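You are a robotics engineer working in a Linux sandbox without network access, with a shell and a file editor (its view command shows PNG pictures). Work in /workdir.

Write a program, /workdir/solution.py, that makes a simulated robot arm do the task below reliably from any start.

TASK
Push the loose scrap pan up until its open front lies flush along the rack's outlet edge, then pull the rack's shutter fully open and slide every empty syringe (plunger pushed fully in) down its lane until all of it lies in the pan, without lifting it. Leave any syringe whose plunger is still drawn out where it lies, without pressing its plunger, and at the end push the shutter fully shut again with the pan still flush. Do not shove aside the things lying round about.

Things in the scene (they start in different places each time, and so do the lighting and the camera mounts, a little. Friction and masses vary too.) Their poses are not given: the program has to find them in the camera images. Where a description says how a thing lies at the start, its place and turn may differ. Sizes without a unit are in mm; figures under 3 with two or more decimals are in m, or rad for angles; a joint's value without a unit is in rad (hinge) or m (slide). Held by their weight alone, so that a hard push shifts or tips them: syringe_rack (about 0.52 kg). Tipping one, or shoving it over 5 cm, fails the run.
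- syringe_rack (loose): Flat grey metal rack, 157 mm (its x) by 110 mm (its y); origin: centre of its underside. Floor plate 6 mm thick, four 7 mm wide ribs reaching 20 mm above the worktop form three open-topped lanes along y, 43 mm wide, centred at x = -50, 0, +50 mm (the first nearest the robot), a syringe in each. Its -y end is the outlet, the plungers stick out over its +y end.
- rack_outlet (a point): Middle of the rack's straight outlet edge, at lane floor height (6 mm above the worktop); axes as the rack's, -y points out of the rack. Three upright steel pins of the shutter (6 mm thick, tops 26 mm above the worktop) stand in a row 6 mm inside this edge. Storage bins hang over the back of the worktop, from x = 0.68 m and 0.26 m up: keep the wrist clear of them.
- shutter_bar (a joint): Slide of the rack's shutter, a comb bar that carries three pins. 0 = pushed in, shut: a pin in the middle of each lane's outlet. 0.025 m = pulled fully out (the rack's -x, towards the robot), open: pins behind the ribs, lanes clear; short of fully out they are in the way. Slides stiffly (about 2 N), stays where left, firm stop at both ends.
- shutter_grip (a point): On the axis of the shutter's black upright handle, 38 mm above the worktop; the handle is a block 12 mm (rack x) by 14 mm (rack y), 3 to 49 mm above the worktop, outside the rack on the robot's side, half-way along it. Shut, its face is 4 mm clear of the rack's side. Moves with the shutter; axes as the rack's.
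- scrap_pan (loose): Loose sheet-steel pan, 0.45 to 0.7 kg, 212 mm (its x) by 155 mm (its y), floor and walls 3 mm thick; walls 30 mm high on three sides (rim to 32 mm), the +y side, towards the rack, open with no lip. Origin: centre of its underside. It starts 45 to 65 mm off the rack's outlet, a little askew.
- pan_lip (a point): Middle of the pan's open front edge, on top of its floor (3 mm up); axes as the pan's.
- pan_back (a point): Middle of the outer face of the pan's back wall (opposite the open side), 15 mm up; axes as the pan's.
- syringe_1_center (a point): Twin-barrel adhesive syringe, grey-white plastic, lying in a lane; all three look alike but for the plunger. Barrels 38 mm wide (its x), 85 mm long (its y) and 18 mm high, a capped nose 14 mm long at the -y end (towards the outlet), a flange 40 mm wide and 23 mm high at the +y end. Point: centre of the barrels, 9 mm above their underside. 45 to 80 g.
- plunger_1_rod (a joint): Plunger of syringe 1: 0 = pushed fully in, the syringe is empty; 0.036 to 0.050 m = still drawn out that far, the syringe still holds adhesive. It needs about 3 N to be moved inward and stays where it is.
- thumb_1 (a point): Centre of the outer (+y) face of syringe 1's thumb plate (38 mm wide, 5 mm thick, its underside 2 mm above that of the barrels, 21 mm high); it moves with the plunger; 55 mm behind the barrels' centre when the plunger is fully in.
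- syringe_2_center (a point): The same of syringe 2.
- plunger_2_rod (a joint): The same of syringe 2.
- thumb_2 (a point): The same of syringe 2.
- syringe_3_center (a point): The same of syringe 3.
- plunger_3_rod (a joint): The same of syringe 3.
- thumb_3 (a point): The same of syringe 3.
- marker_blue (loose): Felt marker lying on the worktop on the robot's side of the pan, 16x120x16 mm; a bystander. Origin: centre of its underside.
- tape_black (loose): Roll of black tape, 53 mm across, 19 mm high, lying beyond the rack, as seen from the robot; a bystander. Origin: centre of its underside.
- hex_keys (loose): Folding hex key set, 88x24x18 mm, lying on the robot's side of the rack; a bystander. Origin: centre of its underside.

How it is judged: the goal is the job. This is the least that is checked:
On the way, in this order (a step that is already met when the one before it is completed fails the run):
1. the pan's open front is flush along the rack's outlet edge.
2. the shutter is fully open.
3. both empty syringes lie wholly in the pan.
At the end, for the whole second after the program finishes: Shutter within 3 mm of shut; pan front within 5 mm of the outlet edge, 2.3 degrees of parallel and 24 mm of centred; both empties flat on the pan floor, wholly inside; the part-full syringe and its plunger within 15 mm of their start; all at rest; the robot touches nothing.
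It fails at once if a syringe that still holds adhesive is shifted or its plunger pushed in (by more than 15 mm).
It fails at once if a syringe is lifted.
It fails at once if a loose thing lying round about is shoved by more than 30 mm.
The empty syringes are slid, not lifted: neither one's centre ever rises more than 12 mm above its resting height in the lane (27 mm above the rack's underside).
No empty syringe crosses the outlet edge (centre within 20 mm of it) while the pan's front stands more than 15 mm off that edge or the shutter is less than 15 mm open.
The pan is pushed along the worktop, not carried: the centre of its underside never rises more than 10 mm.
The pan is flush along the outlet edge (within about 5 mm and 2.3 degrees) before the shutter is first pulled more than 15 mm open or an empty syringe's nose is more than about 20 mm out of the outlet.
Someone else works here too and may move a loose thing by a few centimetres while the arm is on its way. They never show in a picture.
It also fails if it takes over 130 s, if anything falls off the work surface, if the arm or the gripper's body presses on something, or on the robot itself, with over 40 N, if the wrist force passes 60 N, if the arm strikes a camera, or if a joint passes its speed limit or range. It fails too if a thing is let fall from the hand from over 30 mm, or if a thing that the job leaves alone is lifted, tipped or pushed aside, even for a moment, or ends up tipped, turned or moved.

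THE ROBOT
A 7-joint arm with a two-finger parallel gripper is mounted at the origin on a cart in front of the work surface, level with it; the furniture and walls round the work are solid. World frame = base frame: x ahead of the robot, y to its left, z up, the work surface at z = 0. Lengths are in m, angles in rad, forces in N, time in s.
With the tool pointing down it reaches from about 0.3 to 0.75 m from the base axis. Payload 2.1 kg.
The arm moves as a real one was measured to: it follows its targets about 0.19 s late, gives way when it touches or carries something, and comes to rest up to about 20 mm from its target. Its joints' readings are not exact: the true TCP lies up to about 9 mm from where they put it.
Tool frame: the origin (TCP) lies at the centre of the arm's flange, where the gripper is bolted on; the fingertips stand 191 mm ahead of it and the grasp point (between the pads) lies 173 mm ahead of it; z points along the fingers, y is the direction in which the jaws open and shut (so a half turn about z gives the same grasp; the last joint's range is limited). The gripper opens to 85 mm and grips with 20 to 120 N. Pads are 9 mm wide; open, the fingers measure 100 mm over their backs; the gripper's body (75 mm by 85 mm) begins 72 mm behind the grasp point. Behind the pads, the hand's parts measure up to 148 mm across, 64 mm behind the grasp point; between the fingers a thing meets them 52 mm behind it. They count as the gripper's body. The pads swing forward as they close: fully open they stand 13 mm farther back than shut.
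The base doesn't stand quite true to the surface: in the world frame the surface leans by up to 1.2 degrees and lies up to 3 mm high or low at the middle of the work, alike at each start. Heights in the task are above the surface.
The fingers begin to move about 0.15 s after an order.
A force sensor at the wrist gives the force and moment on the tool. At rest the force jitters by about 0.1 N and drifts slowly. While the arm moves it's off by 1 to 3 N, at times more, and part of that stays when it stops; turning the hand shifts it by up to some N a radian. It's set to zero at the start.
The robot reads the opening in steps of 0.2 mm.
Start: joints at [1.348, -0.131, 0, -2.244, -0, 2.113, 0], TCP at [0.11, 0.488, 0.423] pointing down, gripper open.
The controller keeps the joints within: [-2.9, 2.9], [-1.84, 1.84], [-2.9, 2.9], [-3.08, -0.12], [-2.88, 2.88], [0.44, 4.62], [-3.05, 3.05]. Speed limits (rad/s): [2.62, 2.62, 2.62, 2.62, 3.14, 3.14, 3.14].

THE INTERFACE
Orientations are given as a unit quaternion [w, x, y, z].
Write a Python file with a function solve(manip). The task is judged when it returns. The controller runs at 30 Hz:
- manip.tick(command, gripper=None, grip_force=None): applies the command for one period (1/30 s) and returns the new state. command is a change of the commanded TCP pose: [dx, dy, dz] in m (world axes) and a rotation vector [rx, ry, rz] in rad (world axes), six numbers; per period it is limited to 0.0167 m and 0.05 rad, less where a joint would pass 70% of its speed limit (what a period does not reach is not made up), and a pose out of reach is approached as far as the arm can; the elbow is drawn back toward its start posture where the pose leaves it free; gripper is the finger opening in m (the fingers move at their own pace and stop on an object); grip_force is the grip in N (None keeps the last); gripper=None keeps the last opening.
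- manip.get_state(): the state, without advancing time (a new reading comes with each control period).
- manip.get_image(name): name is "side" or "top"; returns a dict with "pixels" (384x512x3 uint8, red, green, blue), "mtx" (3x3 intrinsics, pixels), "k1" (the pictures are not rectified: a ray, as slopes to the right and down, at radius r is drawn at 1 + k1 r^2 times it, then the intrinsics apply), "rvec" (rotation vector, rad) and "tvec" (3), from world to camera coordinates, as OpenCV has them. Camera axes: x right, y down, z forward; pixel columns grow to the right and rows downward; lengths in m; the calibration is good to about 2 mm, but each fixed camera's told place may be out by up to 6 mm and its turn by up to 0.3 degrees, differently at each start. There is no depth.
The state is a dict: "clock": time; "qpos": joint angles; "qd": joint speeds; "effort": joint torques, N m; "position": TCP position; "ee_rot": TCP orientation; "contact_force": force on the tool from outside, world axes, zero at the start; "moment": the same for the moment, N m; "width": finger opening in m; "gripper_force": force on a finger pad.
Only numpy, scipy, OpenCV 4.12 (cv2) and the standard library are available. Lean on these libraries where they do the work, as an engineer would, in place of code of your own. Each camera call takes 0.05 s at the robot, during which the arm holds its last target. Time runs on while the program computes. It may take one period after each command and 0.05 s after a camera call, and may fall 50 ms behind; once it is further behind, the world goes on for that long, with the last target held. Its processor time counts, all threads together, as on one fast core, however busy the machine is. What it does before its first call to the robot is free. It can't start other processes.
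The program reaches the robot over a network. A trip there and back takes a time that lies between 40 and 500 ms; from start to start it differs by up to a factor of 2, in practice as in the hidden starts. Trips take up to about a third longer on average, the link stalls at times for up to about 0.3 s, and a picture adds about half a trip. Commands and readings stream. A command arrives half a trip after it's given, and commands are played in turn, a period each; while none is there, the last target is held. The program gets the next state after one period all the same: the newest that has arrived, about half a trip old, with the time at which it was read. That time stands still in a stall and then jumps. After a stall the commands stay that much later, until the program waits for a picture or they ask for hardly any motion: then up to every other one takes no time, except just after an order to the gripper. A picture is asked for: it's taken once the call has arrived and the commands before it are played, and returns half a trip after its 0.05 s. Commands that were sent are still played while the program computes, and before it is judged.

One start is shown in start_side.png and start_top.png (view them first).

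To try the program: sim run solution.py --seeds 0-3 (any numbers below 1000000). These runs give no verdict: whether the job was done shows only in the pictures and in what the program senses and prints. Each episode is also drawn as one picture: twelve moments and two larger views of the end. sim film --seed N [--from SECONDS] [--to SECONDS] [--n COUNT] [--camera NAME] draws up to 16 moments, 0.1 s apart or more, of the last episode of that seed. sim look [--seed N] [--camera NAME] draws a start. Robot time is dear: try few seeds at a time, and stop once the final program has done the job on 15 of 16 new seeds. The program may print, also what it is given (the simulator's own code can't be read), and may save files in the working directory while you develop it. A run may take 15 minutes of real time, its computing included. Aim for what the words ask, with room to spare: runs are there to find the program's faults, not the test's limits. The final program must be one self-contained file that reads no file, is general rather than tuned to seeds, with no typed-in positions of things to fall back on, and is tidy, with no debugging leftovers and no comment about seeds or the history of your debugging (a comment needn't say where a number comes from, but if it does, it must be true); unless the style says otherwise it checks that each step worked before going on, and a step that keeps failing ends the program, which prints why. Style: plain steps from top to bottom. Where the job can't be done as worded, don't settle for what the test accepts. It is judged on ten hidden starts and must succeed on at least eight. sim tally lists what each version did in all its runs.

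View /workdir/start_side.png

View /workdir/start_top.png

```bash
cd /workdir; ls -la; sim --help; sim run --help; sim look --help; sim film --help; nproc; python3 -c "import cv2,scipy,numpy;print(cv2.__version__,scipy.__version__,numpy.__version__)"; python3 -c "import matplotlib"
```

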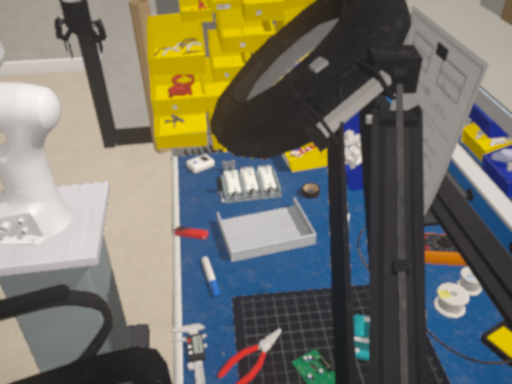

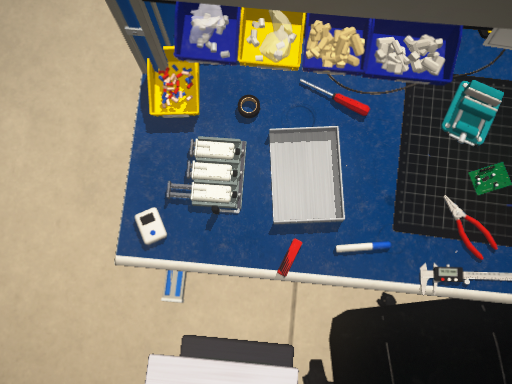

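```text
total 488
drwxr-xr-x  3 agent agent   4096 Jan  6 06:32 .
drwxr-xr-x 23 root  root    4096 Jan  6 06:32 ..
drwxr-xr-x  2 agent agent   4096 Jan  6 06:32 pics
-rw-r--r--  1 agent agent 229334 Jan  1  1970 start_side.png
-rw-r--r--  1 agent agent 256531 Jan  1  1970 start_top.png
usage: sim [-h] {run,look,film,tally} ...

positional arguments:
  {run,look,film,tally}

options:
  -h, --help            show this help message and exit
usage: sim run [-h] [--seeds SEEDS] [--film] program

positional arguments:
  program

options:
  -h, --help     show this help message and exit
  --seeds SEEDS
  --film
usage: sim look [-h] [--seed SEED] [--camera CAMERA]

options:
  -h, --help       show this help message and exit
  --seed SEED
  --camera CAMERA
usage: sim film [-h] [--seed SEED] [--from START] [--to STOP] [--n N]
                [--camera CAMERA]

options:
  -h, --help       show this help message and exit
  --seed SEED
  --from START
  --to STOP
  --n N
  --camera CAMERA
4
4.12.0 1.16.1 2.3.5
Traceback (most recent call last):
  File "<string>", line 1, in <module>
    import matplotlib
ModuleNotFoundError: No module named 'matplotlib'
```

```bash
cd /workdir; mkdir -p data; cat > probe.py <<'E'
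import numpy as np, pickle, time, os
def solve(manip):
    s=manip.get_state(); print(s)
    d={}
    for n in ("top","side"):
        d[n]=manip.get_image(n); print({k:v for k,v in d[n].items() if k!='pixels'})
        print(manip.get_state()['clock'])
    d['top2']=manip.get_image('top')
    k=len(os.listdir('/workdir/data'))
    pickle.dump(d,open(f'/workdir/data/s{k:03d}.pkl','wb'))
E
sim run probe.py --seeds 0-1; ls data pics; sim look --seed 2; sim tally
```

```text
seed 0: ran (3.36 s)
  peaks (forces smoothed over 0.04 s; joint_speed as a share of its limit): {'wrist_N': 0.03, 'joint_speed': 0.0}
  printed:
    {'clock': 0.0, 'qpos': array([ 1.34798056e+00, -1.28345304e-01,  4.01215955e-05, -2.24482364e+00,
           -1.32901592e-07,  2.11258542e+00,  5.76416068e-05]), 'qd': array([-7.49443311e-04, -4.94078837e-04, -6.51237833e-04,  4.37425750e-05,
            4.64759155e-04,  1.09214425e-03,  7.27056344e-05]), 'effort': array([ 2.90228013e-01, -2.66967656e+01,  2.10336471e-01,  2.35743653e+01,
            6.92577748e-01,  2.51882462e+00, -1.63025497e-02]), 'position': array([0.11047046, 0.48765273, 0.42081495]), 'ee_rot': array([ 0.00121692,  0.7813416 ,  0.62410057, -0.00151914]), 'contact_force': array([0., 0., 0.]), 'moment': array([-0.00192328, -0.00124405, -0.00289292]), 'gripper_force': 0.0, 'width': 0.085466}
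    {'mtx': array([[612.10032102,   0.        , 264.44746038],
           [  0.        , 612.10032102, 187.63637305],
           [  0.        ,   0.        ,   1.        ]]), 'k1': 0.07418354603656922, 'rvec': array([ 2.10920625, -2.11606444,  0.24237451]), 'tvec': array([-0.04757061,  0.54298935,  1.24922636])}
    0.4917
    {'mtx': array([[505.54131072,   0.        , 253.31208864],
           [  0.        , 505.54131072, 194.22448648],
           [  0.        ,   0.        ,   1.        ]]), 'k1': 0.06978874533021304, 'rvec': array([ 2.23203864, -0.12760499,  0.05024114]), 'tvec': array([-0.52888092,  0.03639933,  1.35639327])}
    1.2
seed 1: ran (2.44 s)
  peaks (forces smoothed over 0.04 s; joint_speed as a share of its limit): {'wrist_N': 0.03, 'joint_speed': 0.0}
  printed:
    {'clock': 0.0, 'qpos': array([ 1.34801758e+00, -1.28311375e-01, -1.15090478e-05, -2.24486049e+00,
            1.03253938e-05,  2.11268335e+00, -1.55353276e-05]), 'qd': array([-0.00062239, -0.00017141,  0.00100641,  0.00079538,  0.00057382,
            0.00043264,  0.00032163]), 'effort': array([ 2.90902082e-01, -2.66917499e+01,  2.12747708e-01,  2.35803360e+01,
            6.97045683e-01,  2.52075101e+00, -1.63810824e-02]), 'position': array([0.11047853, 0.48765581, 0.42078967]), 'ee_rot': array([ 0.00120231,  0.78132489,  0.62412152, -0.00151344]), 'contact_force': array([0., 0., 0.]), 'moment': array([ 0.00285476, -0.00653157,  0.00193243]), 'gripper_force': 0.0, 'width': 0.085466}
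    {'mtx': array([[612.10032102,   0.        , 264.44746038],
           [  0.        , 612.10032102, 187.63637305],
           [  0.        ,   0.        ,   1.        ]]), 'k1': 0.07418354603656922, 'rvec': array([ 2.10873722, -2.14648488,  0.22160432]), 'tvec': array([-0.05726107,  0.51212378,  1.25744931])}
    0.2667
    {'mtx': array([[505.54131072,   0.        , 253.31208864],
           [  0.        , 505.54131072, 194.22448648],
           [  0.        ,   0.        ,   1.        ]]), 'k1': 0.06978874533021304, 'rvec': array([ 2.26528336, -0.09997068,  0.04835771]), 'tvec': array([-0.53184483,  0.00432417,  1.37184565])}
    0.6333
2 run
data:
s000.pkl
s001.pkl

pics:
picture: /workdir/pics/look_1.png
version 1, probe.py: 2 runs, on seeds 0-1; peak wrist force 0 N, highest fall 0 mm, largest shift of a thing to be left alone 0 mm
The program as it stands hasn't run.
```

```bash
cd /workdir; cat > v.py <<'E'
import pickle,cv2,numpy as np,sys
for k in (0,1):
    d=pickle.load(open(f'data/s{k:03d}.pkl','rb'))
    t=d['top']['pixels'][70:290,120:400,::-1]; s=d['side']['pixels'][130:300,160:350,::-1]
    cv2.imwrite(f'pics/t{k}.png',cv2.resize(t,None,fx=5,fy=5,interpolation=cv2.INTER_CUBIC))
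    cv2.imwrite(f'pics/s{k}.png',cv2.resize(s,None,fx=6,fy=6,interpolation=cv2.INTER_CUBIC))
    for n in ('top','side'):
        R=cv2.Rodrigues(d[n]['rvec'])[0]; print(n,-R.T@d[n]['tvec'],R[2])
    print(np.abs(d['top']['pixels'].astype(int)-d['top2']['pixels']).mean())
E
python3 v.py
```

View /workdir/pics/look_1.png

View /workdir/pics/t0.png

View /workdir/pics/t1.png

View /workdir/pics/s0.png

```text
top [ 0.26192664 -0.04364395  1.33274829] [ 0.19056398 -0.01736062 -0.98152126]
side [ 0.43566156 -1.09271065  0.88375368] [ 0.06876236  0.76417533 -0.64133283]
0.4381154378255208
top [ 0.26210972 -0.03290518  1.33711729] [ 0.21454427 -0.01255513 -0.97663357]
side [ 0.41829305 -1.09795536  0.86044616] [ 0.08115682  0.78308407 -0.61659785]
0.4355061848958333
```

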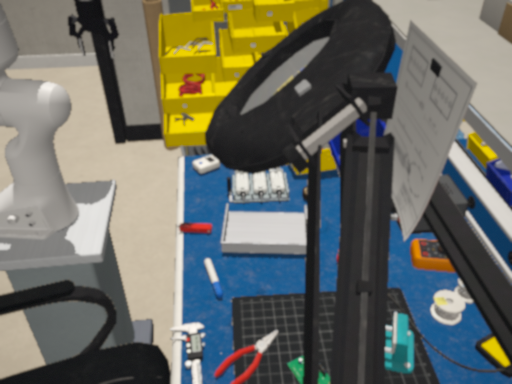

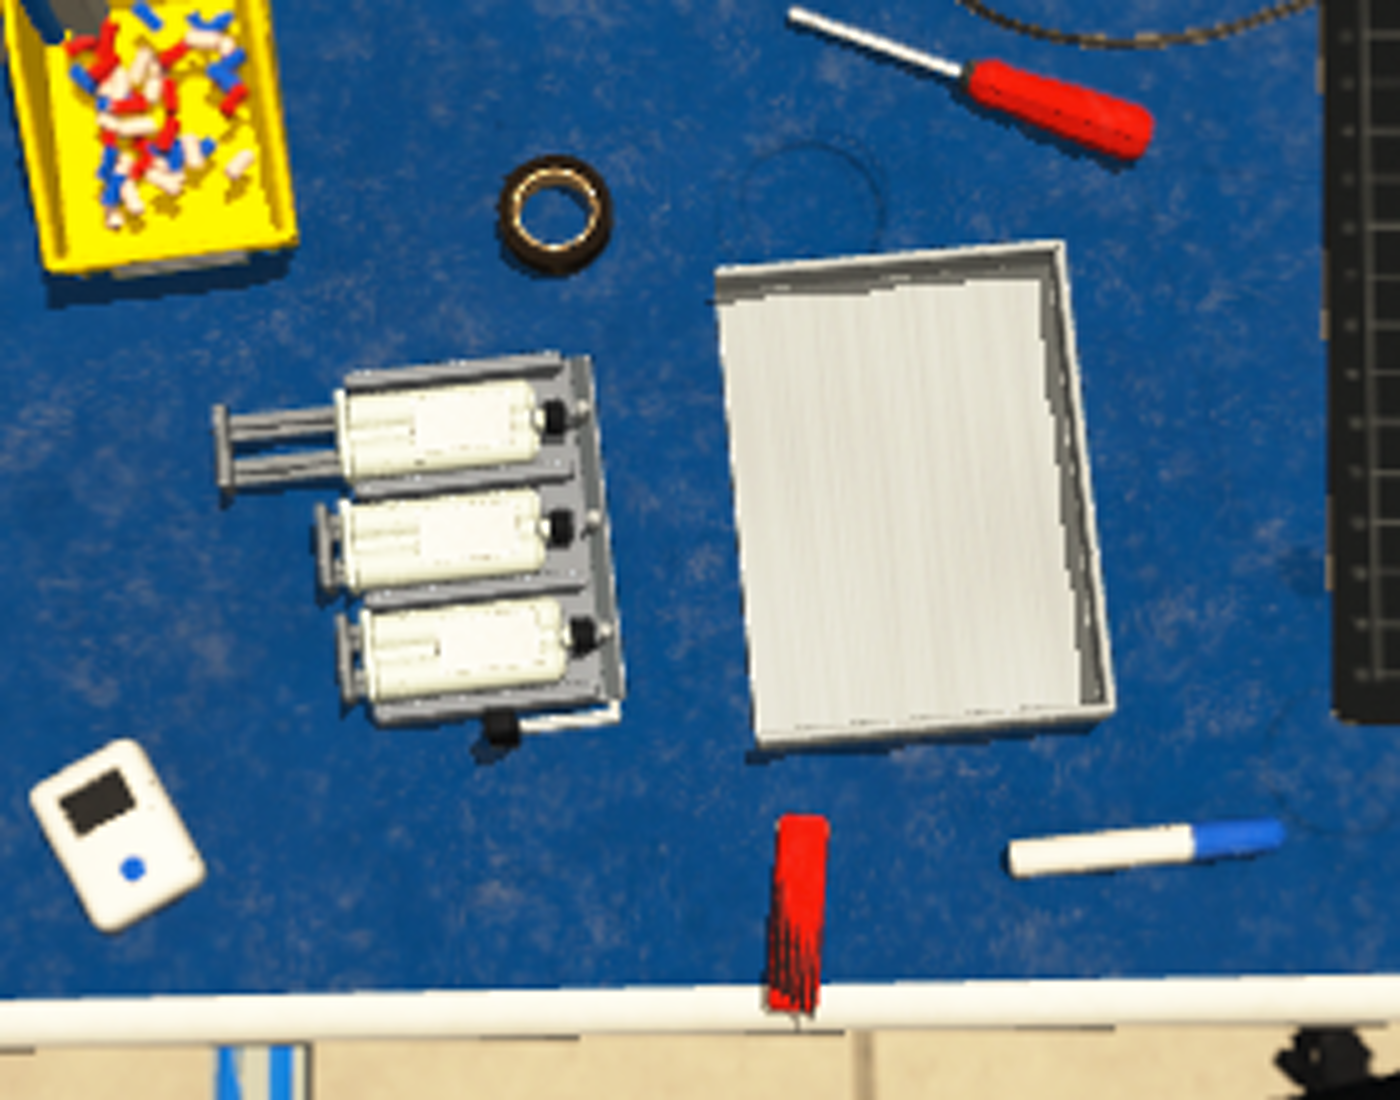

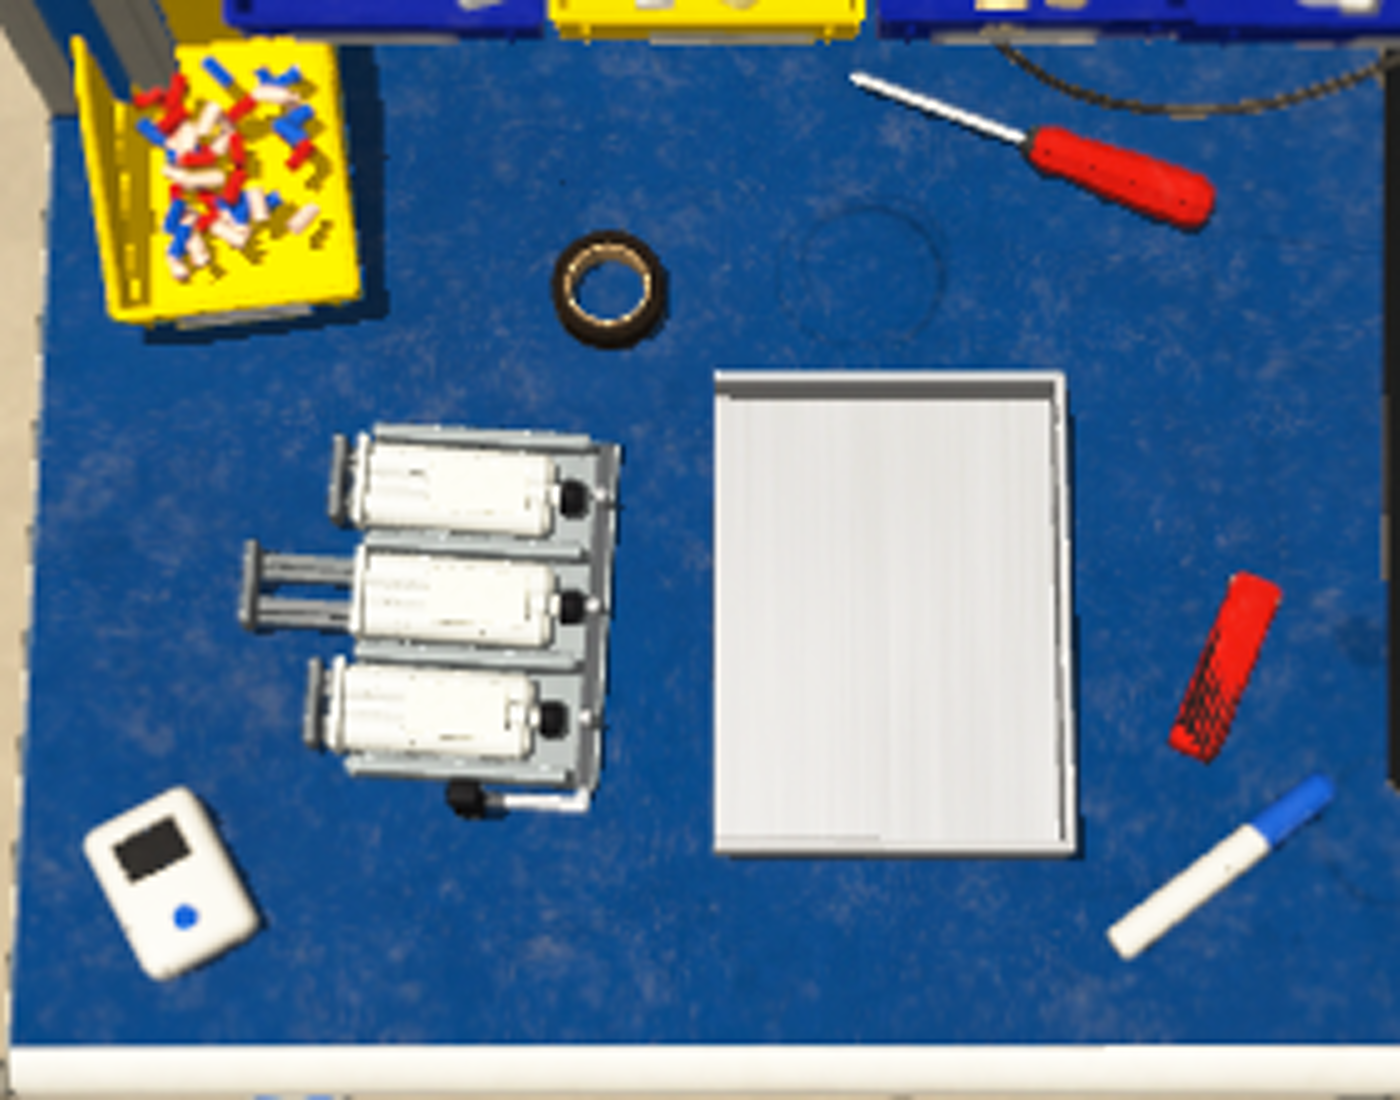

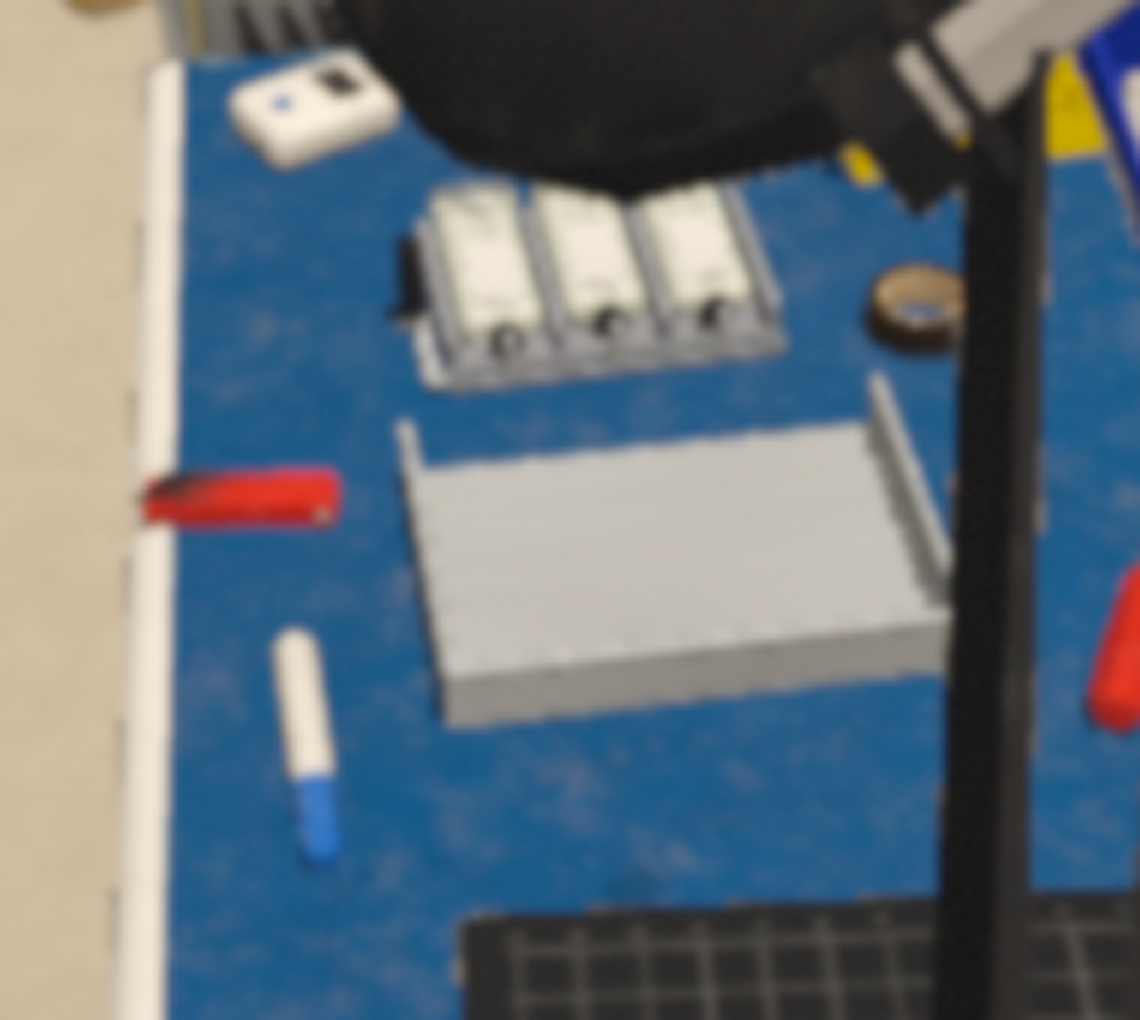

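```bash
cd /workdir; cat > probe.py <<'E'
import numpy as np, pickle, time, os
def solve(manip):
    d={n:manip.get_image(n) for n in ("top","side")}
    k=len([f for f in os.listdir('/workdir/data') if f[0]=='s'])
    pickle.dump(d,open(f'/workdir/data/s{k:03d}.pkl','wb'))
E
sim run probe.py --seeds 2-11 | grep seed
cat > rect.py <<'E'
import pickle,cv2,numpy as np,sys
def proj(im,P):
    return cv2.projectPoints(P.reshape(-1,3),im['rvec'],im['tvec'],im['mtx'],np.array([im['k1'],0,0,0]))[0].reshape(P.shape[:-1]+(2,))
T=[]
for k in range(12):
    d=pickle.load(open(f'data/s{k:03d}.pkl','rb'))
    X,Y=np.meshgrid(np.arange(0.75,0.27,-0.001),np.arange(0.28,-0.32,-0.001),indexing='ij')
    uv=proj(d['top'],np.dstack([X,Y,0*X])).astype('f4')
    r=cv2.remap(d['top']['pixels'][...,::-1].copy(),uv[...,0],uv[...,1],cv2.INTER_CUBIC)
    cv2.line(r,(280,0),(280,20),(0,0,255));cv2.line(r,(0,250),(20,250),(0,0,255))
    T.append(r)
cv2.imwrite('pics/all.png',np.vstack([np.hstack(T[i:i+3]) for i in range(0,12,3)]))
E
python3 rect.py
```

View /workdir/pics/all.png

```text
seed 2: ran (2.09 s)
seed 3: ran (2.11 s)
seed 4: ran (2.38 s)
seed 5: ran (2.47 s)
seed 6: ran (2.13 s)
seed 7: ran (2.58 s)
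seed 8: ran (2.63 s)
seed 9: ran (2.15 s)
seed 10: ran (2.45 s)
seed 11: ran (2.47 s)
```

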